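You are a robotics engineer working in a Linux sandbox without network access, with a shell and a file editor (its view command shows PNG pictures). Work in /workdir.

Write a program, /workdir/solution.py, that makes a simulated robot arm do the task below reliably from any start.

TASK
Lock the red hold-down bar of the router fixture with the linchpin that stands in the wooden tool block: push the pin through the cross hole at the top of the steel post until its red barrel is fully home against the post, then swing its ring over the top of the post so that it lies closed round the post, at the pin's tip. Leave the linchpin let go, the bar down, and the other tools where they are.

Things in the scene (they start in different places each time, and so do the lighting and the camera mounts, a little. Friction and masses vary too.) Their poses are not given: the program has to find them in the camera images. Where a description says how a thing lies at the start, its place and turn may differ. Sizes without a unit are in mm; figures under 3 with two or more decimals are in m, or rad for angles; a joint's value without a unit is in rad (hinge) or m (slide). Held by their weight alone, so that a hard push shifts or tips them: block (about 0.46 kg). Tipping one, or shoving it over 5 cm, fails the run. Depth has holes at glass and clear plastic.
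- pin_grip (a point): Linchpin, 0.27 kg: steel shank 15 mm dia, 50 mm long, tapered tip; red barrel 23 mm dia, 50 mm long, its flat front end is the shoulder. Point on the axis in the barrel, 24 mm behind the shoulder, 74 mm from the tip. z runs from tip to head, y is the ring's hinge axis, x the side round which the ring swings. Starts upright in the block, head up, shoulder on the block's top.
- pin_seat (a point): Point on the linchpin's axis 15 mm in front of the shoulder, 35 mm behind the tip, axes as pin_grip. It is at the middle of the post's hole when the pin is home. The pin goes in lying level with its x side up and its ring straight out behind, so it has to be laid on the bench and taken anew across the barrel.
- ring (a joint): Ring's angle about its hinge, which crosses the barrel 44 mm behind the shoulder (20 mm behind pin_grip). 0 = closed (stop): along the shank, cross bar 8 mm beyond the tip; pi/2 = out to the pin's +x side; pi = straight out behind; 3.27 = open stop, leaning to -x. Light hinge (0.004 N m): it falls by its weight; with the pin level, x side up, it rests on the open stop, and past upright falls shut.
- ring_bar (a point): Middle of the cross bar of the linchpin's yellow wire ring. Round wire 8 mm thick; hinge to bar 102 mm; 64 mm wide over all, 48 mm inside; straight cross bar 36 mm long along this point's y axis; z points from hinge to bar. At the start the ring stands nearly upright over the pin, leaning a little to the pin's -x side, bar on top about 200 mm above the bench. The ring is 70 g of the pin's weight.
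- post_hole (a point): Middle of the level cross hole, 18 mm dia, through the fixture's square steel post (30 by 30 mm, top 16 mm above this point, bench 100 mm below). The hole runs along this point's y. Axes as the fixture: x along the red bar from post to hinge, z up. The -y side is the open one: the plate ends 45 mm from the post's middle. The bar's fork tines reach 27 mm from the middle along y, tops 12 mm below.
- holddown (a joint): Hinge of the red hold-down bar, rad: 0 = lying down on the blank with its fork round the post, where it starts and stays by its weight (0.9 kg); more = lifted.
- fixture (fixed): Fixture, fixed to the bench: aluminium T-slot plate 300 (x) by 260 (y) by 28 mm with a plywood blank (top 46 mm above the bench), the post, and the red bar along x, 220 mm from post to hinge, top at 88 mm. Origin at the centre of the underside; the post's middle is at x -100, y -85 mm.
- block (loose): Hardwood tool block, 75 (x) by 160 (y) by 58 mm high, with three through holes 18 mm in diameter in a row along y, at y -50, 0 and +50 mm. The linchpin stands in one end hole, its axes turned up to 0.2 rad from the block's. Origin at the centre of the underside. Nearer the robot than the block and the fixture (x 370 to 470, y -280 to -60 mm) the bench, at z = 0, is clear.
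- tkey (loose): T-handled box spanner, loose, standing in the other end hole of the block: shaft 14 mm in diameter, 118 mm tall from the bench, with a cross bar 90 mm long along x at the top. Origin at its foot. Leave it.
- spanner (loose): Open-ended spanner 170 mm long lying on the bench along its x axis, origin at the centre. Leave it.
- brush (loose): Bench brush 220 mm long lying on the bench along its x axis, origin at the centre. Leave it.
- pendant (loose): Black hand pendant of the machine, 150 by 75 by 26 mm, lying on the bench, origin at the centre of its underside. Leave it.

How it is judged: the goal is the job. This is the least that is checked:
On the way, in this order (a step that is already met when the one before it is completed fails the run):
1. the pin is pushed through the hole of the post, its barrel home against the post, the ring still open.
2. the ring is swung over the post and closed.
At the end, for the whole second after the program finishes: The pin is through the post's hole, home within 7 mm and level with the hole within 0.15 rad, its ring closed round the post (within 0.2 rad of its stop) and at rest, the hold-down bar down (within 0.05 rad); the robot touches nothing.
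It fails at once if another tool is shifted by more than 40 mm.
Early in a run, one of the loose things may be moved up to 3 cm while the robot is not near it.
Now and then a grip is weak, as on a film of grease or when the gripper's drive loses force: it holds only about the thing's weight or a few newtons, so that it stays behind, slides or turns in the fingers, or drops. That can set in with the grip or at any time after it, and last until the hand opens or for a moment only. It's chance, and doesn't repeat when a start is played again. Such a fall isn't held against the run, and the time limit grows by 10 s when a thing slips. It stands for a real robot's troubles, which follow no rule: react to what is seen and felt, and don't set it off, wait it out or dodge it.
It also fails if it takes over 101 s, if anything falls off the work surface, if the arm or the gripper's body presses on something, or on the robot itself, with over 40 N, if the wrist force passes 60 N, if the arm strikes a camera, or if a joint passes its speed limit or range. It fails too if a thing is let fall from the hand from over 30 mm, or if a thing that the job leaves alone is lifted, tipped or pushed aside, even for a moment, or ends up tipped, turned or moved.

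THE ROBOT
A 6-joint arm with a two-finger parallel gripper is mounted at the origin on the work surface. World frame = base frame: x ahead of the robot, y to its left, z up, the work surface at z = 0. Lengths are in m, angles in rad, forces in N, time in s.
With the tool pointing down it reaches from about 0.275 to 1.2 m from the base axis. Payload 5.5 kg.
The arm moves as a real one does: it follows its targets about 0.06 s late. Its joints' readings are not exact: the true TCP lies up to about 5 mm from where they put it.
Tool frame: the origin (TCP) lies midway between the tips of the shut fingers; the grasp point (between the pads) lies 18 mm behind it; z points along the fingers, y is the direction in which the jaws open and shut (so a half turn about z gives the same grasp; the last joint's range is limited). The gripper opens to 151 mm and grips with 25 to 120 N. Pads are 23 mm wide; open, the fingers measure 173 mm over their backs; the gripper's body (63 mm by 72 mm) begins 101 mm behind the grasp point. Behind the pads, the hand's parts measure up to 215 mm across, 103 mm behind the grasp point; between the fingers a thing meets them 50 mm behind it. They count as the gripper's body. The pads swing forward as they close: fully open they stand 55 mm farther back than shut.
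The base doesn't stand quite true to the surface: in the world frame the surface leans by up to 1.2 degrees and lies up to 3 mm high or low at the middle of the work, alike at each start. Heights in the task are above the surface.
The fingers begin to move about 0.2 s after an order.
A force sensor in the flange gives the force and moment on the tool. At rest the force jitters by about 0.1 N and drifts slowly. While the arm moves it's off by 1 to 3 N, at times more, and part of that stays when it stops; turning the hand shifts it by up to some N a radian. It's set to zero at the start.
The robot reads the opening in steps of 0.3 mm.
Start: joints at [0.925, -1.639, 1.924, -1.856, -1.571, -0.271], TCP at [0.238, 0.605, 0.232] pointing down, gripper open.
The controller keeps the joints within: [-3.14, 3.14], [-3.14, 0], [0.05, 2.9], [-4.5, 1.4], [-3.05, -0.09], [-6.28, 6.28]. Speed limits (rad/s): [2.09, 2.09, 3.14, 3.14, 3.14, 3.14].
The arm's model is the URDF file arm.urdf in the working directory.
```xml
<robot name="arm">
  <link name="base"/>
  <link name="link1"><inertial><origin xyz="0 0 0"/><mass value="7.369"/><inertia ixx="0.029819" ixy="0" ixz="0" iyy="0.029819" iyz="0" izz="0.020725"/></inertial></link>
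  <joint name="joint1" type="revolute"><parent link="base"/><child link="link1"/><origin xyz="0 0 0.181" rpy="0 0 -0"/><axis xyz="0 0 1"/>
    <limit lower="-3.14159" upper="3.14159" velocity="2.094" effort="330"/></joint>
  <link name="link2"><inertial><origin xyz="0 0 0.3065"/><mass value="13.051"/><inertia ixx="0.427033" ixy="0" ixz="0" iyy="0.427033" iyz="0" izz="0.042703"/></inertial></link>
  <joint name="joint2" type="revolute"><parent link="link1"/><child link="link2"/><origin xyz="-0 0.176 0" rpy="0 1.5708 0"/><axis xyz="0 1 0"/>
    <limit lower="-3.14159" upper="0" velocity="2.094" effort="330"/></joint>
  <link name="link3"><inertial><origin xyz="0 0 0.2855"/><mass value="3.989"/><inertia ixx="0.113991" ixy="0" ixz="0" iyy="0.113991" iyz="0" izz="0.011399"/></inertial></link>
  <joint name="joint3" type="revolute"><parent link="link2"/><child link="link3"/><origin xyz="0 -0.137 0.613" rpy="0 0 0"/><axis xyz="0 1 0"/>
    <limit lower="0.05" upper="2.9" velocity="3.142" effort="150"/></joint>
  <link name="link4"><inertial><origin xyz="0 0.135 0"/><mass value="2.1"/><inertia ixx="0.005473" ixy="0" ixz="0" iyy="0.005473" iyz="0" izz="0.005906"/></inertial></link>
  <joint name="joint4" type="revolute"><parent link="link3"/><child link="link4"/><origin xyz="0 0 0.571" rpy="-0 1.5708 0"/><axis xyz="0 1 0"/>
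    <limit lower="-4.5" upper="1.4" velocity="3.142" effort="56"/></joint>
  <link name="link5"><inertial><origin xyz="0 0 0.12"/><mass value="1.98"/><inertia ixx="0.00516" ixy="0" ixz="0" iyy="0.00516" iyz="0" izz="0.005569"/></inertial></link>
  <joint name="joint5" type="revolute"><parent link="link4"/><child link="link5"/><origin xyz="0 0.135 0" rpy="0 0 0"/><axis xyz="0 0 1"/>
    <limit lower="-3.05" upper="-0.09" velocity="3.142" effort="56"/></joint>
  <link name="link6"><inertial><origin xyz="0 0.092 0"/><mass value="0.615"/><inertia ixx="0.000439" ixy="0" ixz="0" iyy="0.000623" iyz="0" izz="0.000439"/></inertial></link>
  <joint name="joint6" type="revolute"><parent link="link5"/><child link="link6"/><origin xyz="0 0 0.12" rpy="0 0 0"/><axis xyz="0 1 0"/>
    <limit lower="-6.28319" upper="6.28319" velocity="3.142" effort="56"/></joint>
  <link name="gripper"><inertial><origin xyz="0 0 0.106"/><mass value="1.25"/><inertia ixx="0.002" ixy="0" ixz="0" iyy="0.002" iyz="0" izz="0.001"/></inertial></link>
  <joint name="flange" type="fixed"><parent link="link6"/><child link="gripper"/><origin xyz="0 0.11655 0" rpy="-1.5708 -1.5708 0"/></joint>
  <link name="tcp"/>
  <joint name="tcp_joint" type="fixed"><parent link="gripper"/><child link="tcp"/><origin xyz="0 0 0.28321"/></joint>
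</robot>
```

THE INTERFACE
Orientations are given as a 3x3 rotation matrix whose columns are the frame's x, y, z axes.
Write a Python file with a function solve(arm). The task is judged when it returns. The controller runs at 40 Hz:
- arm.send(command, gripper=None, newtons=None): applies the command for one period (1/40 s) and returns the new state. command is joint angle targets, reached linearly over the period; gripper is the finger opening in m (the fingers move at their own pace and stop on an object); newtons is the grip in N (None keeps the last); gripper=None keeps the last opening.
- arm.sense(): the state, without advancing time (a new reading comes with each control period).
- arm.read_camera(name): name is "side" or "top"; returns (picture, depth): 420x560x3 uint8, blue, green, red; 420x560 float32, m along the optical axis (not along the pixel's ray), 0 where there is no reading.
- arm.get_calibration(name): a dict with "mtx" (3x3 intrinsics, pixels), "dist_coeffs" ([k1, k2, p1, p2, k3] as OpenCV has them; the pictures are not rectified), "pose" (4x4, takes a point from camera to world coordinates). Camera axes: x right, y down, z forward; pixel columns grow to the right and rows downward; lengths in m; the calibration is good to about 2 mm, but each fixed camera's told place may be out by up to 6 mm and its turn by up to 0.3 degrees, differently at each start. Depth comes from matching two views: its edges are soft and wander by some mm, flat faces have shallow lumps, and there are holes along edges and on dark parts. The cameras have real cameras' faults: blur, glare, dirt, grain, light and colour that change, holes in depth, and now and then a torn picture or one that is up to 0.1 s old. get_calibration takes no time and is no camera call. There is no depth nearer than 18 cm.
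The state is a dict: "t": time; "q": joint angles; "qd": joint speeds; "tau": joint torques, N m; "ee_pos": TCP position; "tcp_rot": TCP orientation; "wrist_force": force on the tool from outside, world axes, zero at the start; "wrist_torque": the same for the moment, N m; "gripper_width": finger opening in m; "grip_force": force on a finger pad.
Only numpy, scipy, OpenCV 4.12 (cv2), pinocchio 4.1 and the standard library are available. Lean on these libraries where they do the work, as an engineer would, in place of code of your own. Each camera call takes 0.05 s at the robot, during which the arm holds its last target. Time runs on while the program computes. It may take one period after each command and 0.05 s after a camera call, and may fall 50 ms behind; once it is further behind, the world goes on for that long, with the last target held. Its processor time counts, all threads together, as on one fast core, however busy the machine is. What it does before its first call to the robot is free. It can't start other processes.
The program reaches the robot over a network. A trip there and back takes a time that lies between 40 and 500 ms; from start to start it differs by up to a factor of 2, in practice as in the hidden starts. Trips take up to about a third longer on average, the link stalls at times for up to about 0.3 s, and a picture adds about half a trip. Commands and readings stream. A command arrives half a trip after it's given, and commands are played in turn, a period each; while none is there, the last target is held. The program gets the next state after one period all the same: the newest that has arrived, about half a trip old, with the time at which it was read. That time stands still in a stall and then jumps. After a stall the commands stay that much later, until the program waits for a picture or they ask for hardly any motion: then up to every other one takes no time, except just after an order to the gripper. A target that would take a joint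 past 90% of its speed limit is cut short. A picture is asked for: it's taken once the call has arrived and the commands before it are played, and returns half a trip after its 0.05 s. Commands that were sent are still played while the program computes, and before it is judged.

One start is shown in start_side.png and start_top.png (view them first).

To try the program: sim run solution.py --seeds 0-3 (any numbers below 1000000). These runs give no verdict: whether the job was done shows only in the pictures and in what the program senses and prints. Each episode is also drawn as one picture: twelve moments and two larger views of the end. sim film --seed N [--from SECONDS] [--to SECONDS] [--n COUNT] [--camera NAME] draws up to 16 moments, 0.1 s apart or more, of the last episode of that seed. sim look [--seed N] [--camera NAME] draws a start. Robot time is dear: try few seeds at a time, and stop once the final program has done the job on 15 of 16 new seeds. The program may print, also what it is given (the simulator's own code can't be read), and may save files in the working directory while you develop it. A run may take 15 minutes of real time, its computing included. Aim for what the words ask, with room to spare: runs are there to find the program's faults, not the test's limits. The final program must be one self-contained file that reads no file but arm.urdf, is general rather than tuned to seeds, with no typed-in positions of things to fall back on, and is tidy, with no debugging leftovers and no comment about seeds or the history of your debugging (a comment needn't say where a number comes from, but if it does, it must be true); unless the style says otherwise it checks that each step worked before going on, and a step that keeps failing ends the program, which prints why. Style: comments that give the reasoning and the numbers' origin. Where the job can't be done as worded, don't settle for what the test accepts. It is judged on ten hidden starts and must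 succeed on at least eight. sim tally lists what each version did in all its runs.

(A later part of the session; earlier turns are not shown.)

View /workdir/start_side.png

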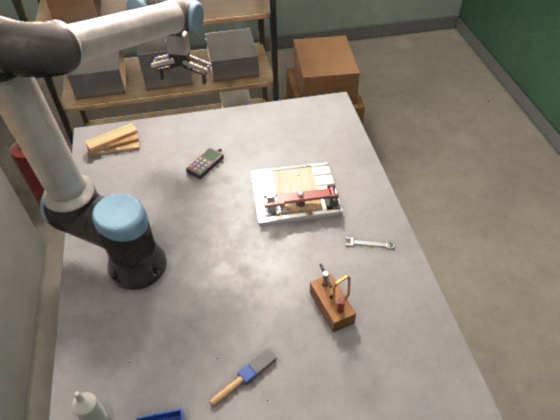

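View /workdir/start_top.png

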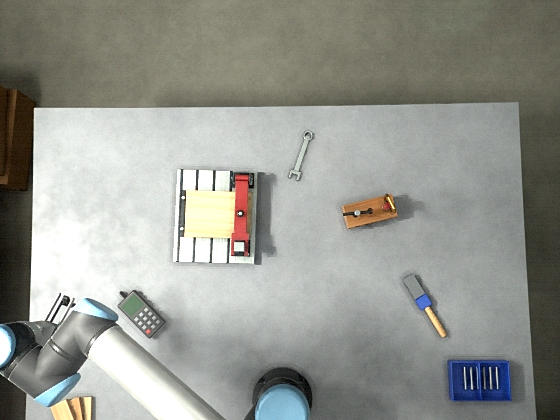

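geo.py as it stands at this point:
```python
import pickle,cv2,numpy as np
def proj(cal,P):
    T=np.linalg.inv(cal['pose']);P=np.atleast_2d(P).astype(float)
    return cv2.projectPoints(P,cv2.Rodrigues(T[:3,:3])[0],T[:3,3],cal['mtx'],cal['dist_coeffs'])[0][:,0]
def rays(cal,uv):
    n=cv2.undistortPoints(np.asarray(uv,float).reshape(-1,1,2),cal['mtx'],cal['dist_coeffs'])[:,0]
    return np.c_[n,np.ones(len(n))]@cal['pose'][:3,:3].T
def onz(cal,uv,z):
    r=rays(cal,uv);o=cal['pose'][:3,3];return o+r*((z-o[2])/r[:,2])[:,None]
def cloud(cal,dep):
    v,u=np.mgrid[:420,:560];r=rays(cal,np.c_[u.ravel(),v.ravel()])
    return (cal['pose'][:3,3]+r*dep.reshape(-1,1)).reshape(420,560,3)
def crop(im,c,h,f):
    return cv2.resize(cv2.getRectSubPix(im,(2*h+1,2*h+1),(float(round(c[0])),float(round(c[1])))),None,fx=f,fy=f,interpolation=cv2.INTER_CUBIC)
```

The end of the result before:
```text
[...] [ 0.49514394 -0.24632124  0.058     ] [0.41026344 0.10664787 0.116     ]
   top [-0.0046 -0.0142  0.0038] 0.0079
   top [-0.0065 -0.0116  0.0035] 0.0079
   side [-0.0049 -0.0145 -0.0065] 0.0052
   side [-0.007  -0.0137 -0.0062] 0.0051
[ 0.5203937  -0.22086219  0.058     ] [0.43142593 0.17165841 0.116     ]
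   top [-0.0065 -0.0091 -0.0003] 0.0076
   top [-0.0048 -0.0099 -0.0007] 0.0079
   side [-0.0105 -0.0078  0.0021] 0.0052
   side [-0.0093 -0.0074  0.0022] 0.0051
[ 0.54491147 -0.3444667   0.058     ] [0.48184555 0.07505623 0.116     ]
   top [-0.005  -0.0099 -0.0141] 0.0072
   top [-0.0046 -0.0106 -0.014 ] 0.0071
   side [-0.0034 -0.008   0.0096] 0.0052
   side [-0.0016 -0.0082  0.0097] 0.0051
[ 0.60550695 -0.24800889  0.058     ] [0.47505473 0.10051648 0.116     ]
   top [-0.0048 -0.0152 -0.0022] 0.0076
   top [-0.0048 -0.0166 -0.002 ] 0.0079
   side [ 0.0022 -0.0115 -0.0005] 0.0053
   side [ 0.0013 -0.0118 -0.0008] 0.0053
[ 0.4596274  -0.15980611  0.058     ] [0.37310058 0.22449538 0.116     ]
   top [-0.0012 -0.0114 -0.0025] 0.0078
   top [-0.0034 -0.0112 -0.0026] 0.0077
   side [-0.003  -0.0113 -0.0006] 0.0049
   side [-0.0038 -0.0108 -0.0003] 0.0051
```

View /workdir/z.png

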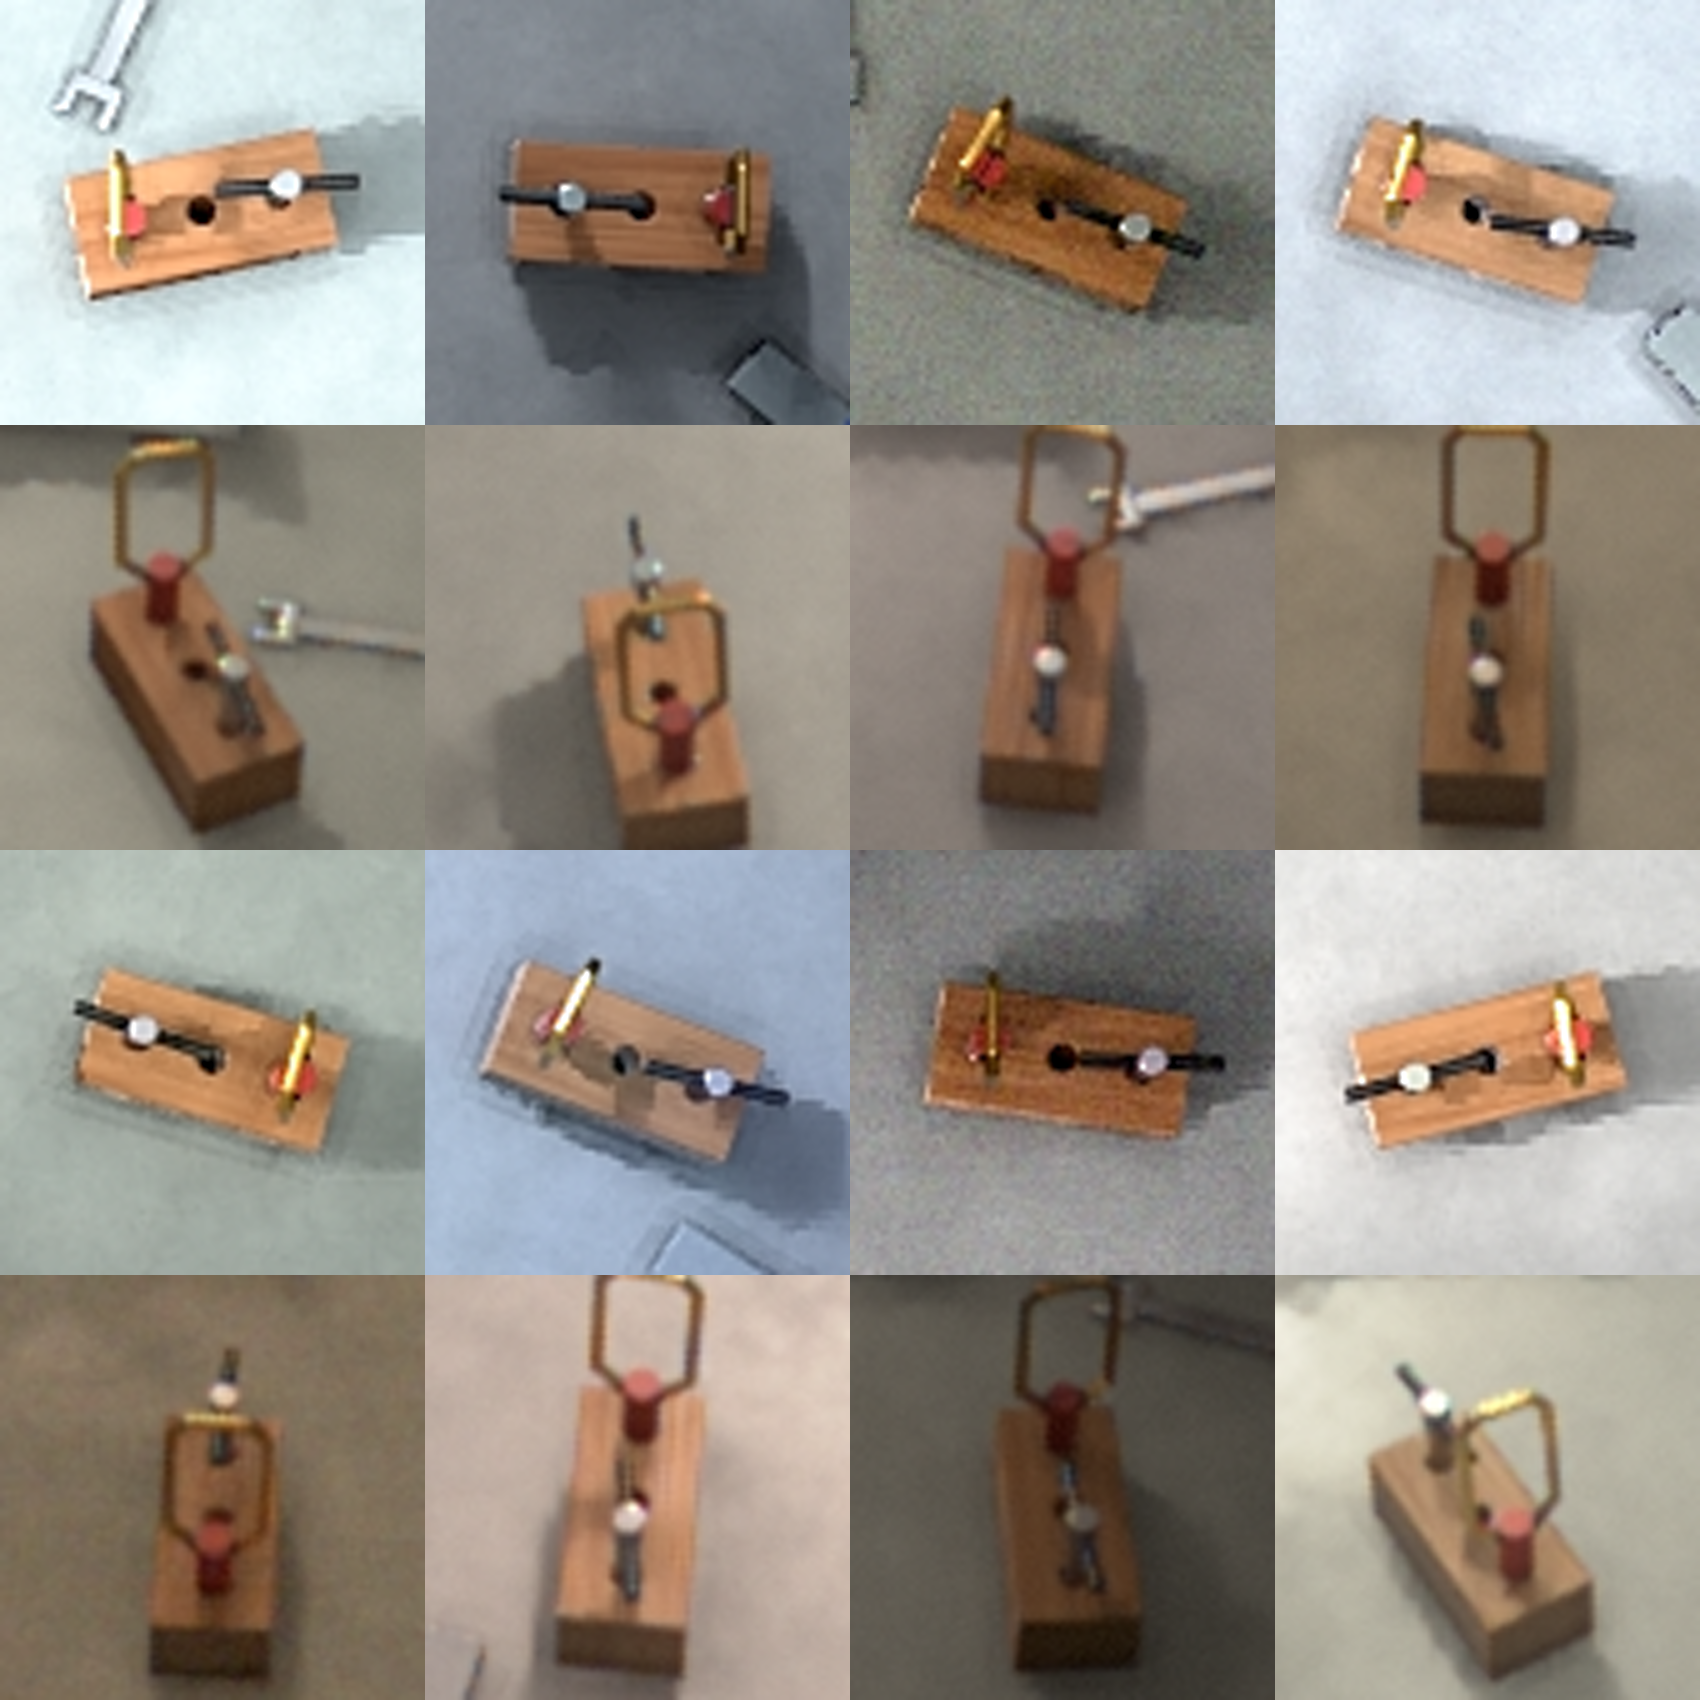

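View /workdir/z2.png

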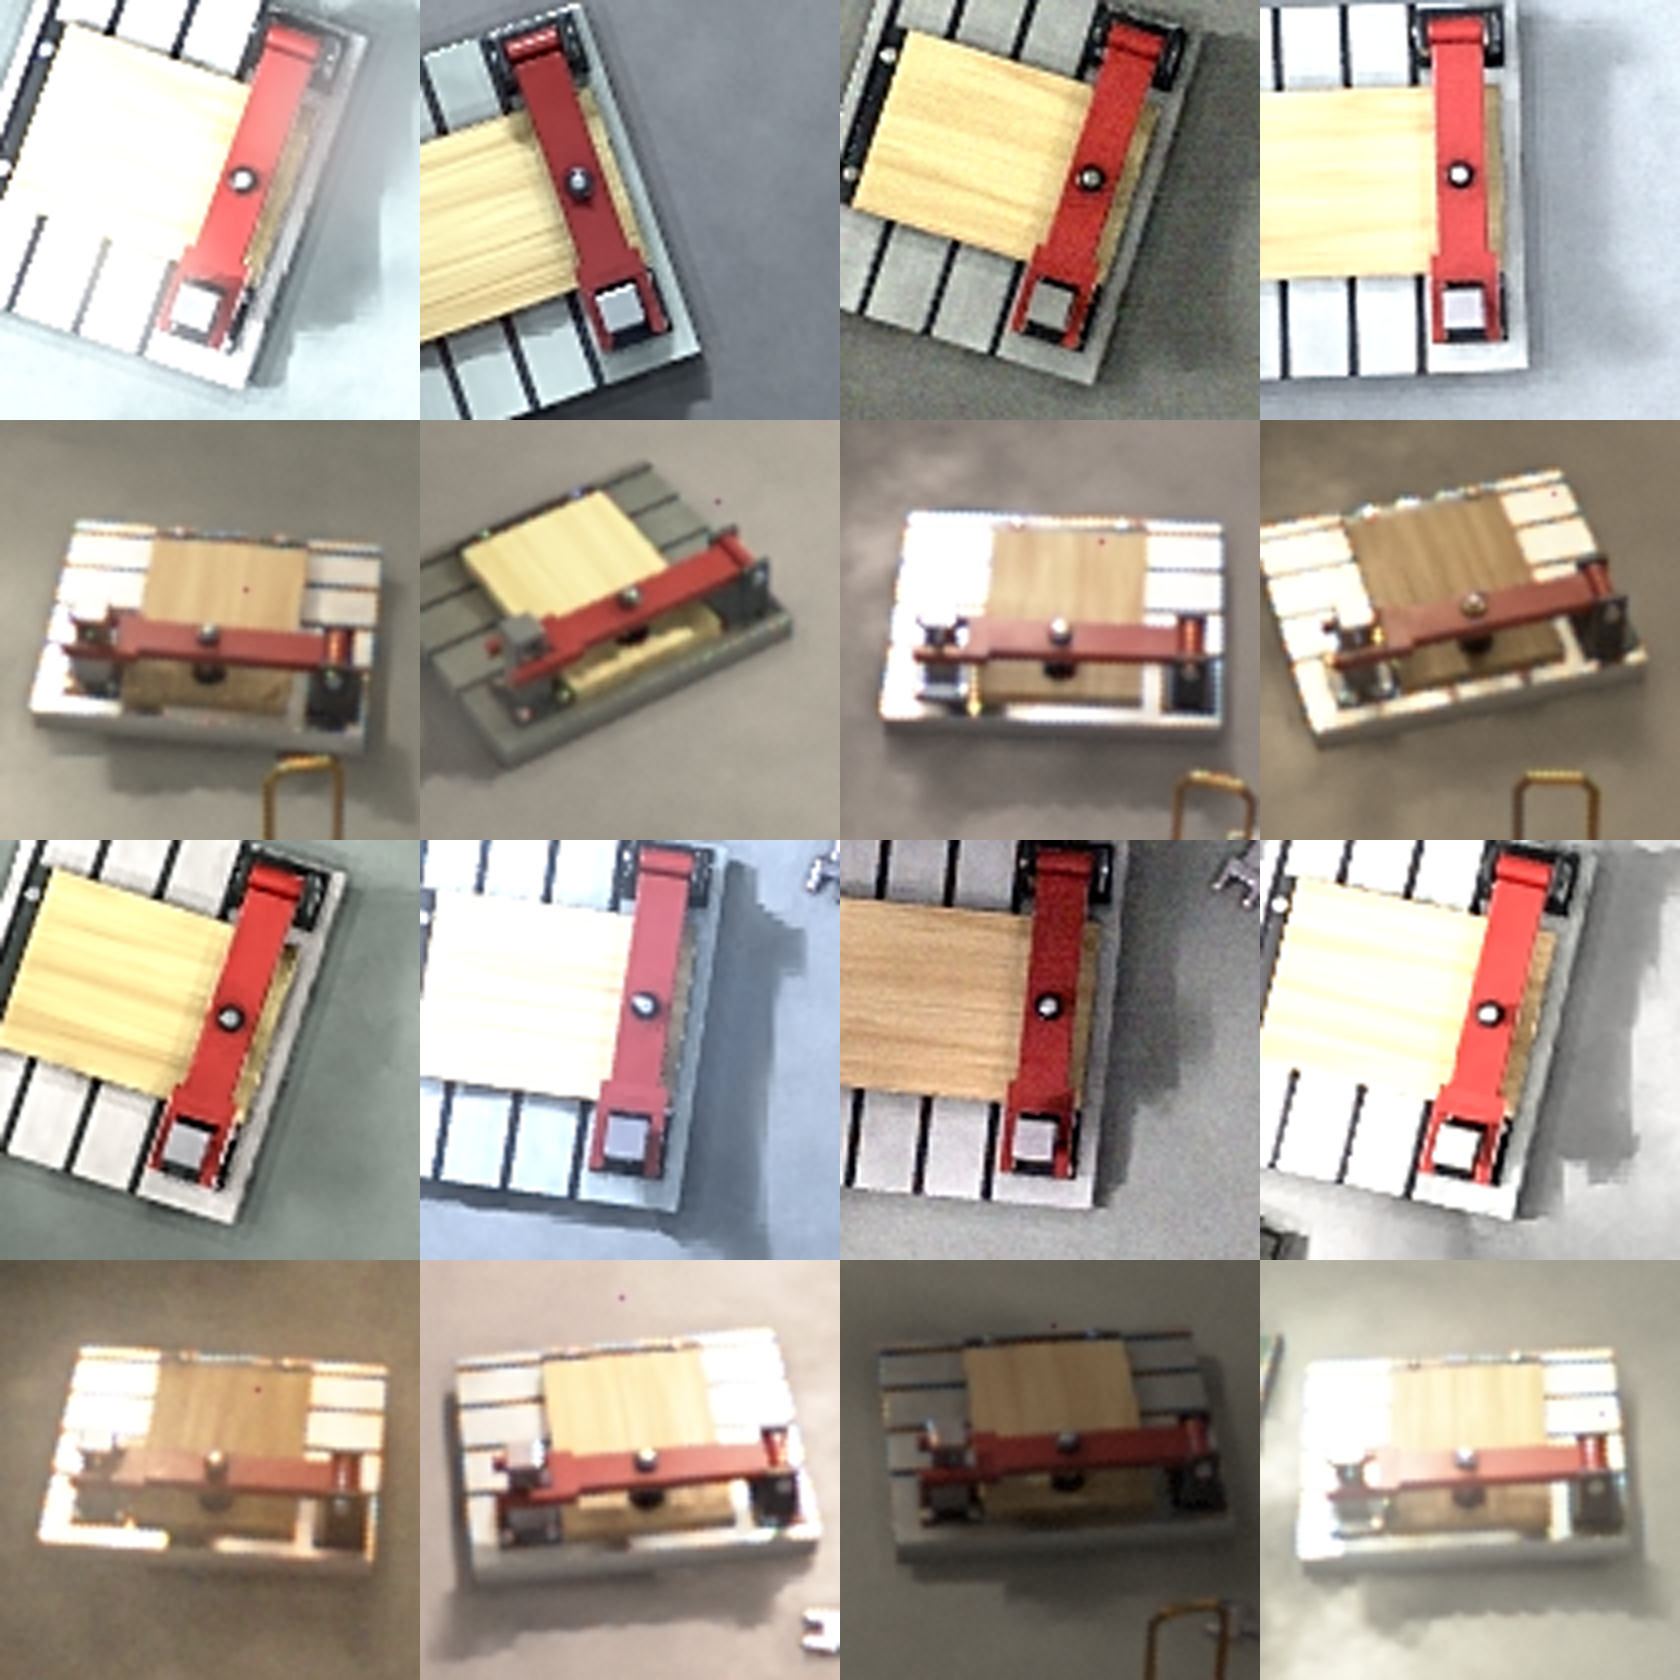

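```bash
cd /workdir; cat > v.py <<'E'
from geo import *
D=[pickle.load(open(f'data/g{i}.pkl','rb')) for i in range(8)]
B=[(326,200),(362,244),(352,204),(364,231),(355,229),(389,215),(356,203),(337,248)]
def feat(d,c):
    im=np.mean([x[0] for x in d[c]],0).astype('f4')
    gx,gy=np.meshgrid(np.linspace(.3,.9,20),np.linspace(-.5,.5,20))
    uv=proj(d[c+'_cal'],np.c_[gx.ravel(),gy.ravel(),0*gx.ravel()]).astype(int).clip(0,[559,419])
    w=np.median(im[uv[:,1],uv[:,0]],0);print(c,w)
    b,g,r=np.moveaxis(im/w,2,0)
    return ((r-g)-1.2*(g-b))/(0.3+(r+g+b)/3)
o=[];F=[]
for d,b in zip(D,B):
    P=onz(d['top_cal'],[b],.058)[0]
    f={c:np.clip(128+feat(d,c)*250,0,255).astype('u1') for c in('top','side')}
    o.append(np.vstack([crop(f['top'],b,42,5),crop(f['side'],proj(d['side_cal'],P+[0,0,.07])[0],42,5)]))
    F.append(np.vstack([f['top'][100:330,110:480],f['side'][130:400,150:520]]))
cv2.imwrite('z.png',np.vstack([np.hstack(o[:4]),np.hstack(o[4:])]))
cv2.imwrite('z2.png',np.vstack([np.hstack(F[:4]),np.hstack(F[4:])]))
E
python3 v.py
```

View /workdir/z.png

View /workdir/z2.png

```text
top [236.66667 233.33333 215.66667]
side [121.16667 134.5     138.66667]
top [144.66667 137.16666 132.     ]
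side [148.16666 160.66667 167.33333]
top [122.83333 131.      128.33333]
side [118. 125. 135.]
top [237.83334 228.33333 218.33333]
side [100.      119.      131.33333]
top [165.5     174.83333 165.66667]
side [ 90.83333  111.5      126.666664]
top [219.5     194.66667 178.5    ]
side [168.5     181.16666 201.83334]
top [145.66666 146.5     150.66667]
side [72.333336 82.333336 87.666664]
top [211.      212.66667 213.     ]
side [150. 164. 167.]
```

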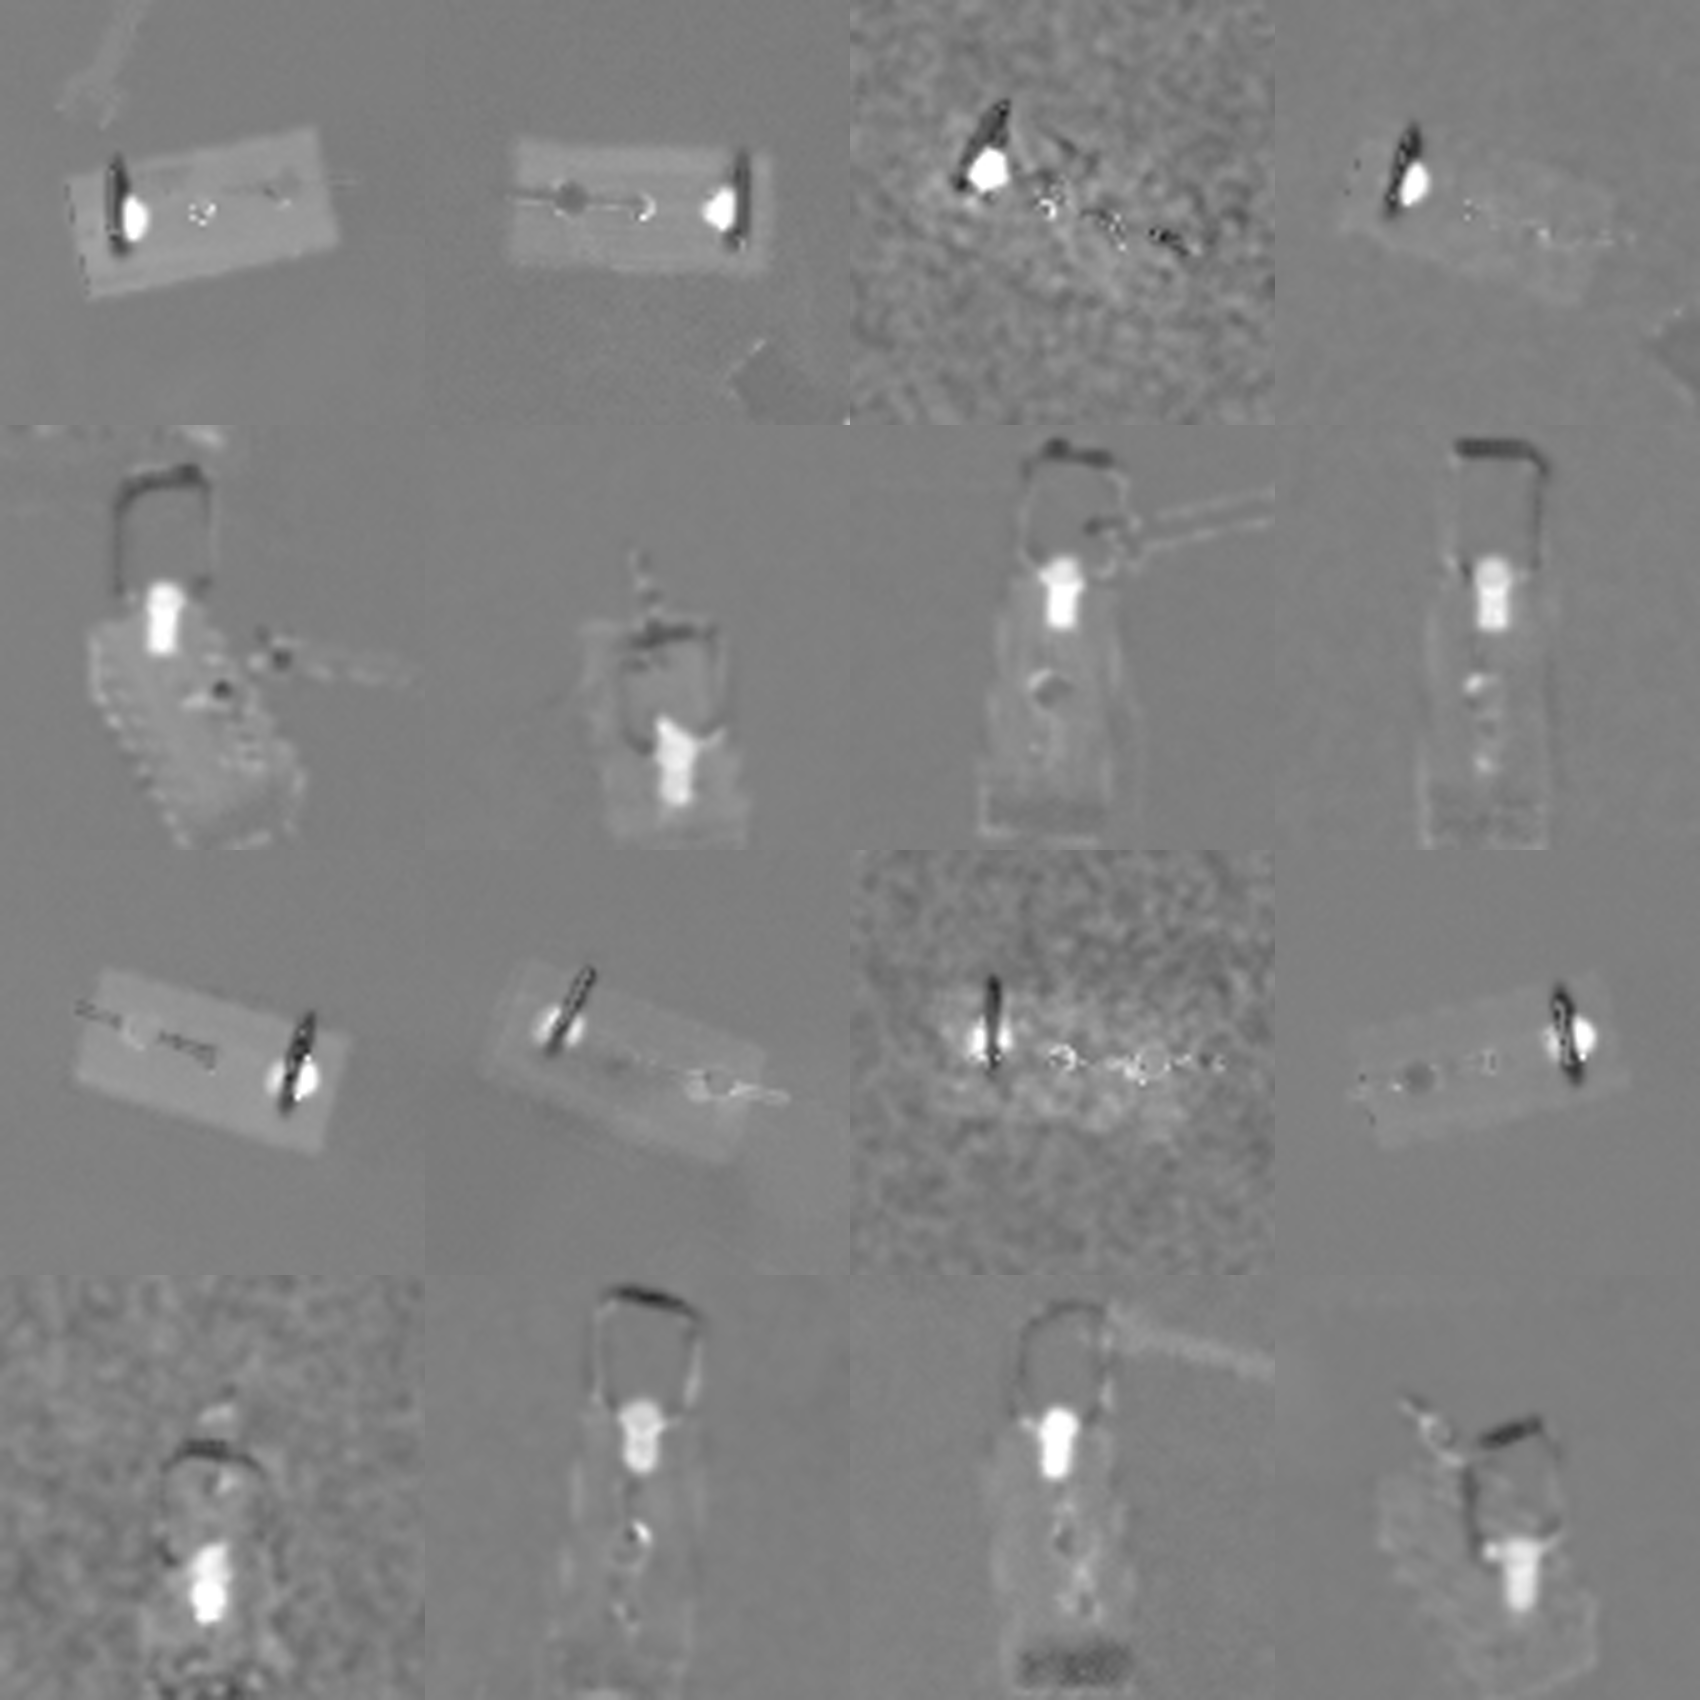

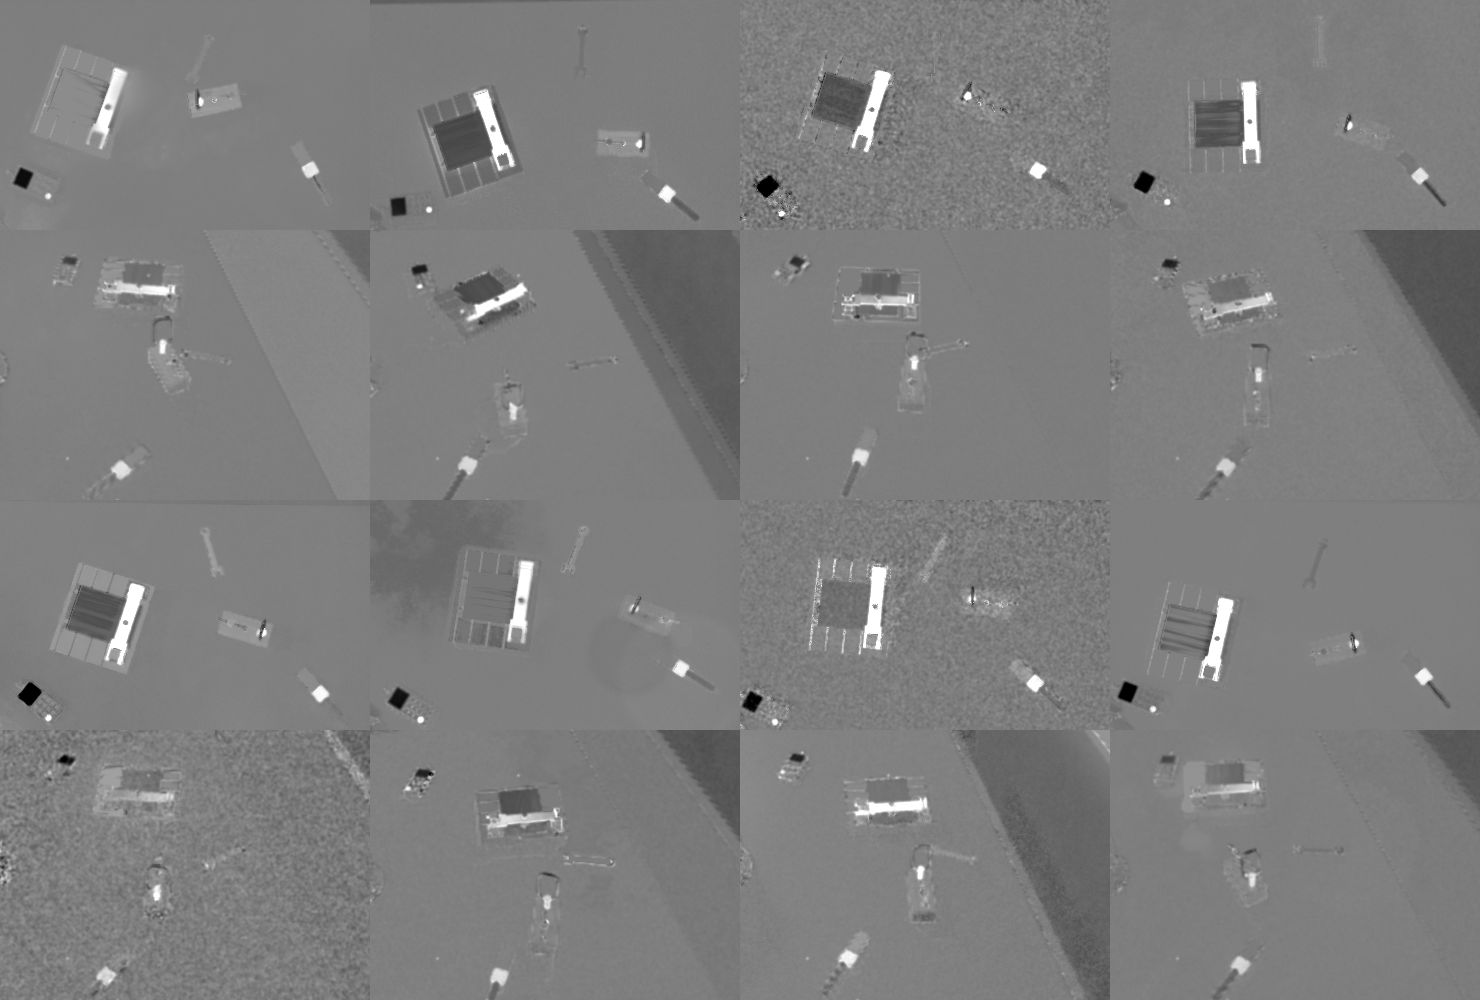

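```bash
cd /workdir; cat > v.py <<'E'
from geo import *
from scipy.optimize import minimize
from scipy.ndimage import map_coordinates as mc
D=[pickle.load(open(f'data/g{i}.pkl','rb')) for i in range(8)]
Pp=[(209,239),(245,260),(231,242),(252,255),(230,255),(257,236),(245,242),(212,272)]
def feat(d,c):
    im=np.mean([x[0] for x in d[c]],0).astype('f4')
    gx,gy=np.meshgrid(np.linspace(.3,.9,20),np.linspace(-.5,.5,20))
    uv=proj(d[c+'_cal'],np.c_[gx.ravel(),gy.ravel(),0*gx.ravel()]).astype(int).clip(0,[559,419])
    w=np.median(im[uv[:,1],uv[:,0]],0)
    b,g,r=np.moveaxis(im/w,2,0)
    return im,((r-g)-1.2*(g-b))
gx,gy=np.meshgrid(np.arange(-60,260,.5),np.arange(-50,50,.5))
from scipy.ndimage import gaussian_filter as gf
T=gf((((gx>-25)&(gx<40)&(abs(gy)<27)&~((gx<18)&(abs(gy)<18)))|((gx>=40)&(gx<232)&(abs(gy)<20)&(np.hypot(gx-105,gy)>10))).astype(float),4)
def samp(im,cal,p,z,s=1):
    c,n=np.cos(p[2]/200),np.sin(p[2]/200);X,Y=gx[::s,::s],gy[::s,::s]
    uv=proj(cal,np.c_[(p[0]+c*X-n*Y).ravel(),(p[1]+n*X+c*Y).ravel(),np.full(X.size,z)]/1000).astype('f4').reshape(*X.shape,2)
    return cv2.remap(im,uv,None,cv2.INTER_CUBIC)
A=[];S=[]
for d,p in zip(D,Pp):
    im,f=feat(d,'top');Q=onz(d['top_cal'],[p],.116)[0]*1000
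    cost=lambda p:-np.corrcoef(samp(f,d['top_cal'],p,88,4).clip(0).ravel(),T[::4,::4].ravel())[0,1]
    p0=min(([Q[0],Q[1],a*200] for a in np.arange(-.5,.5,.04)),key=cost)
    r=minimize(cost,p0,method='Nelder-Mead',options=dict(initial_simplex=np.r_[[p0],p0+3*np.eye(3)],xatol=.05));print(r.x[:2].round(1),r.x[2]/200,r.fun)
    A.append([samp(im,d['top_cal'],r.x,88),samp(im,d['top_cal'],r.x,116)])
A=np.mean(A,0).clip(0,255).astype('u1');o=cv2.resize(np.vstack(A),None,fx=2.5,fy=2.5)
for x in range(-60,260,10):
    for y in range(-50,150,10): cv2.circle(o,((x+60)*5,(y+50)*5),3 if x==0 or y in(0,100) else 1,(255,0,0),-1)
cv2.imwrite('z.png',o)
E
python3 v.py; sim look --seed 1 --camera x
```

View /workdir/z.png

```text
[488.1 228.2] -0.33803498808307963 -0.9455873023291181
[416.8 135.5] 0.31442260206315786 -0.9725843732697667
[479.4 152.5] -0.28569873172669413 -0.9768988520357208
[411.4 111.8] 0.05684054612474074 -0.9782737560111125
[434.6 190.3] -0.2994786787594858 -0.9583373115430545
[491.7  77.6] -0.15337446382831213 -0.9754019597844127
[482.9 113.2] -0.08551170478432728 -0.9550450341387634
[375.2 235.4] -0.19293870582192674 -0.9763696750579044
refused: cameras: side, top
```

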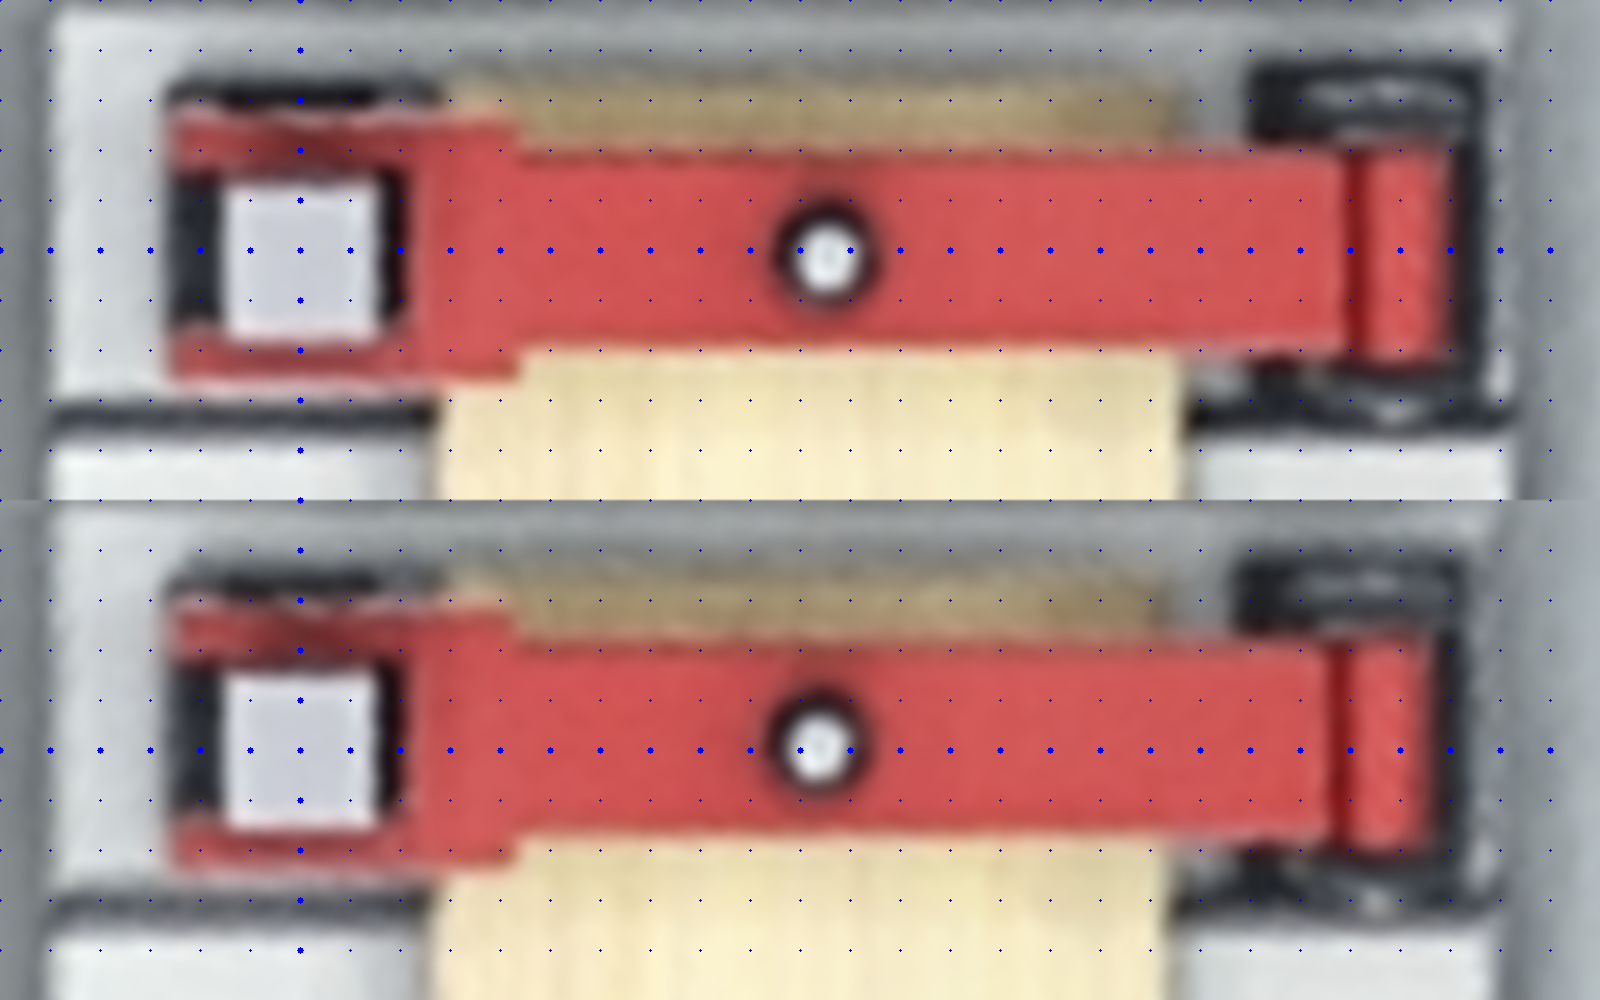

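```bash
cd /workdir; cat > e1.py <<'E'
import numpy as np, cv2, pinocchio as pin, pickle
from scipy.spatial.transform import Rotation as Rot
M=pin.buildModelFromUrdf('arm.urdf');DA=M.createData();TCP=M.getFrameId('tcp')
def ik(p,R,q):
    q=q.copy()
    for _ in range(20):
        J=pin.computeFrameJacobian(M,DA,q,TCP,pin.LOCAL_WORLD_ALIGNED);pin.framesForwardKinematics(M,DA,q);T=DA.oMf[TCP]
        e=np.r_[p-T.translation,pin.log3(R@T.rotation.T)]
        if abs(e).max()<1e-6:break
        q+=np.linalg.solve(J,e)
    return q
def down(a):
    y=np.array([np.cos(a),np.sin(a),0]);z=np.array([0,0,-1.]);return np.c_[np.cross(y,z),y,z]
def solve(arm):
    s=arm.sense();S=dict(q=s['q'],p=s['ee_pos'],R=s['tcp_rot']);L=[]
    def step(p,R,g=None,n=None,tag=''):
        S['q']=ik(p,R,S['q']);S['p']=p;S['R']=R;s=arm.send(S['q'],g,n);L.append((tag,p,s));return s
    def move(p,R,T,g=None,n=None):
        p0,R0=S['p'],S['R'];w=pin.log3(R@R0.T);N=int(T*40)
        for i in range(1,N+1):
            u=i/N;u=u**3*(10-15*u+6*u*u);step(p0+u*(p-p0),pin.exp3(u*w)@R0,g if i==1 else None,n,'move')
    def hold(T,g=None,n=None,tag='hold'):
        for i in range(int(T*40)):s=step(S['p'],S['R'],g if i==0 else None,n,tag)
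        return s
    def probe(d,v,mx,tag):
        f0=hold(.4)['wrist_force'];p0=S['p']
        for i in range(int(mx/v*40)):
            s=step(S['p']+d*v/40,S['R'],tag=tag)
            if (f0-s['wrist_force'])@d>4:break
        hold(.4,tag=tag+'h');c=arm.sense()['ee_pos'];move(S['p']-d*.008,S['R'],.4);print(tag,c);return c
    P=np.array([.4114,.1118,0]);a=.0568;R=down(a);ex=R[:,1];ey=np.array([-ex[1],ex[0],0]);Z=np.array([0,0,1.])
    move(P+Z*.2,R,2.,0.0,25);move(P+Z*.132,R,.8)
    c=probe(-Z,.008,.03,'top');P[2]=c[2]
    im=[arm.read_camera('side')[0]]
    hold(.8,.06,tag='open');move(P-Z*.015,R,.6);hold(.4)
    im+=[arm.read_camera('side')[0]]
    hold(1.5,.0,25,tag='close');hold(.8,.06,tag='open')
    move(P+Z*.02,R,.5);move(P+Z*.02-ey*.042,R,.8,0);hold(.4);move(P-Z*.012-ey*.042,R,.6)
    probe(ey,.008,.03,'y')
    move(S['p']+Z*.04,R,.5);move(P+Z*.02-ex*.045,R,.8);move(P-Z*.012-ex*.045,R,.6)
    probe(ex,.008,.04,'x')
    move(S['p']+Z*.08,R,.5);move(np.array([.33,-.12,.15]),down(0),1.2);move(np.array([.33,-.12,.015]),down(0),1.)
    probe(-Z,.008,.03,'bench')
    move(np.array([.33,-.3,.25]),down(0),1.2)
    for w in(0,.025,.06):
        hold(1,w);im+=[arm.read_camera('side')[0]]
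    pickle.dump((L,im),open('data/e1.pkl','wb'))
E
sim run e1.py --seeds 3; cat > v.py <<'E'
import pickle,numpy as np,cv2
np.set_printoptions(precision=2,suppress=True,linewidth=200)
L,im=pickle.load(open('data/e1.pkl','rb'))
for i,(tag,p,s) in enumerate(L):
    nx=[l[0] for l in L[i:i+10]]
    if (tag in('close',) and i%2==0) or (any(n in('toph','yh','xh','benchh') for n in nx) and i%2==0 and tag!='move') or i%25==0: print(tag,'%.3f'%s['t'],p*1e3,s['ee_pos']*1e3,s['wrist_force'],s['wrist_torque'],'%.1f %.1f'%(s['gripper_width']*1e3,s['grip_force']))
cv2.imwrite('z.png',np.vstack([np.hstack(im[:3]),np.hstack(im[2:])]))
E
python3 v.py
```

```text
seed 3: stopped at 26.97 s: the force at the wrist passed 60 N (26.97 s)
  peaks (forces smoothed over 0.04 s; joint_speed as a share of its limit): {'wrist_N': 62.43, 'joint_speed': 0.54}
  printed:
    top [0.41177626 0.11177207 0.11912622]
    y [0.41249355 0.0925273  0.10719581]
    x [0.38445731 0.11024851 0.10697611]
seed 3 drawn, picture: /workdir/pics/film_9_3.png
1 run
Traceback (most recent call last):
  File "/workdir/v.py", line 3, in <module>
    L,im=pickle.load(open('data/e1.pkl','rb'))
                     ~~~~^^^^^^^^^^^^^^^^^^^^
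FileNotFoundError: [Errno 2] No such file or directory: 'data/e1.pkl'
```

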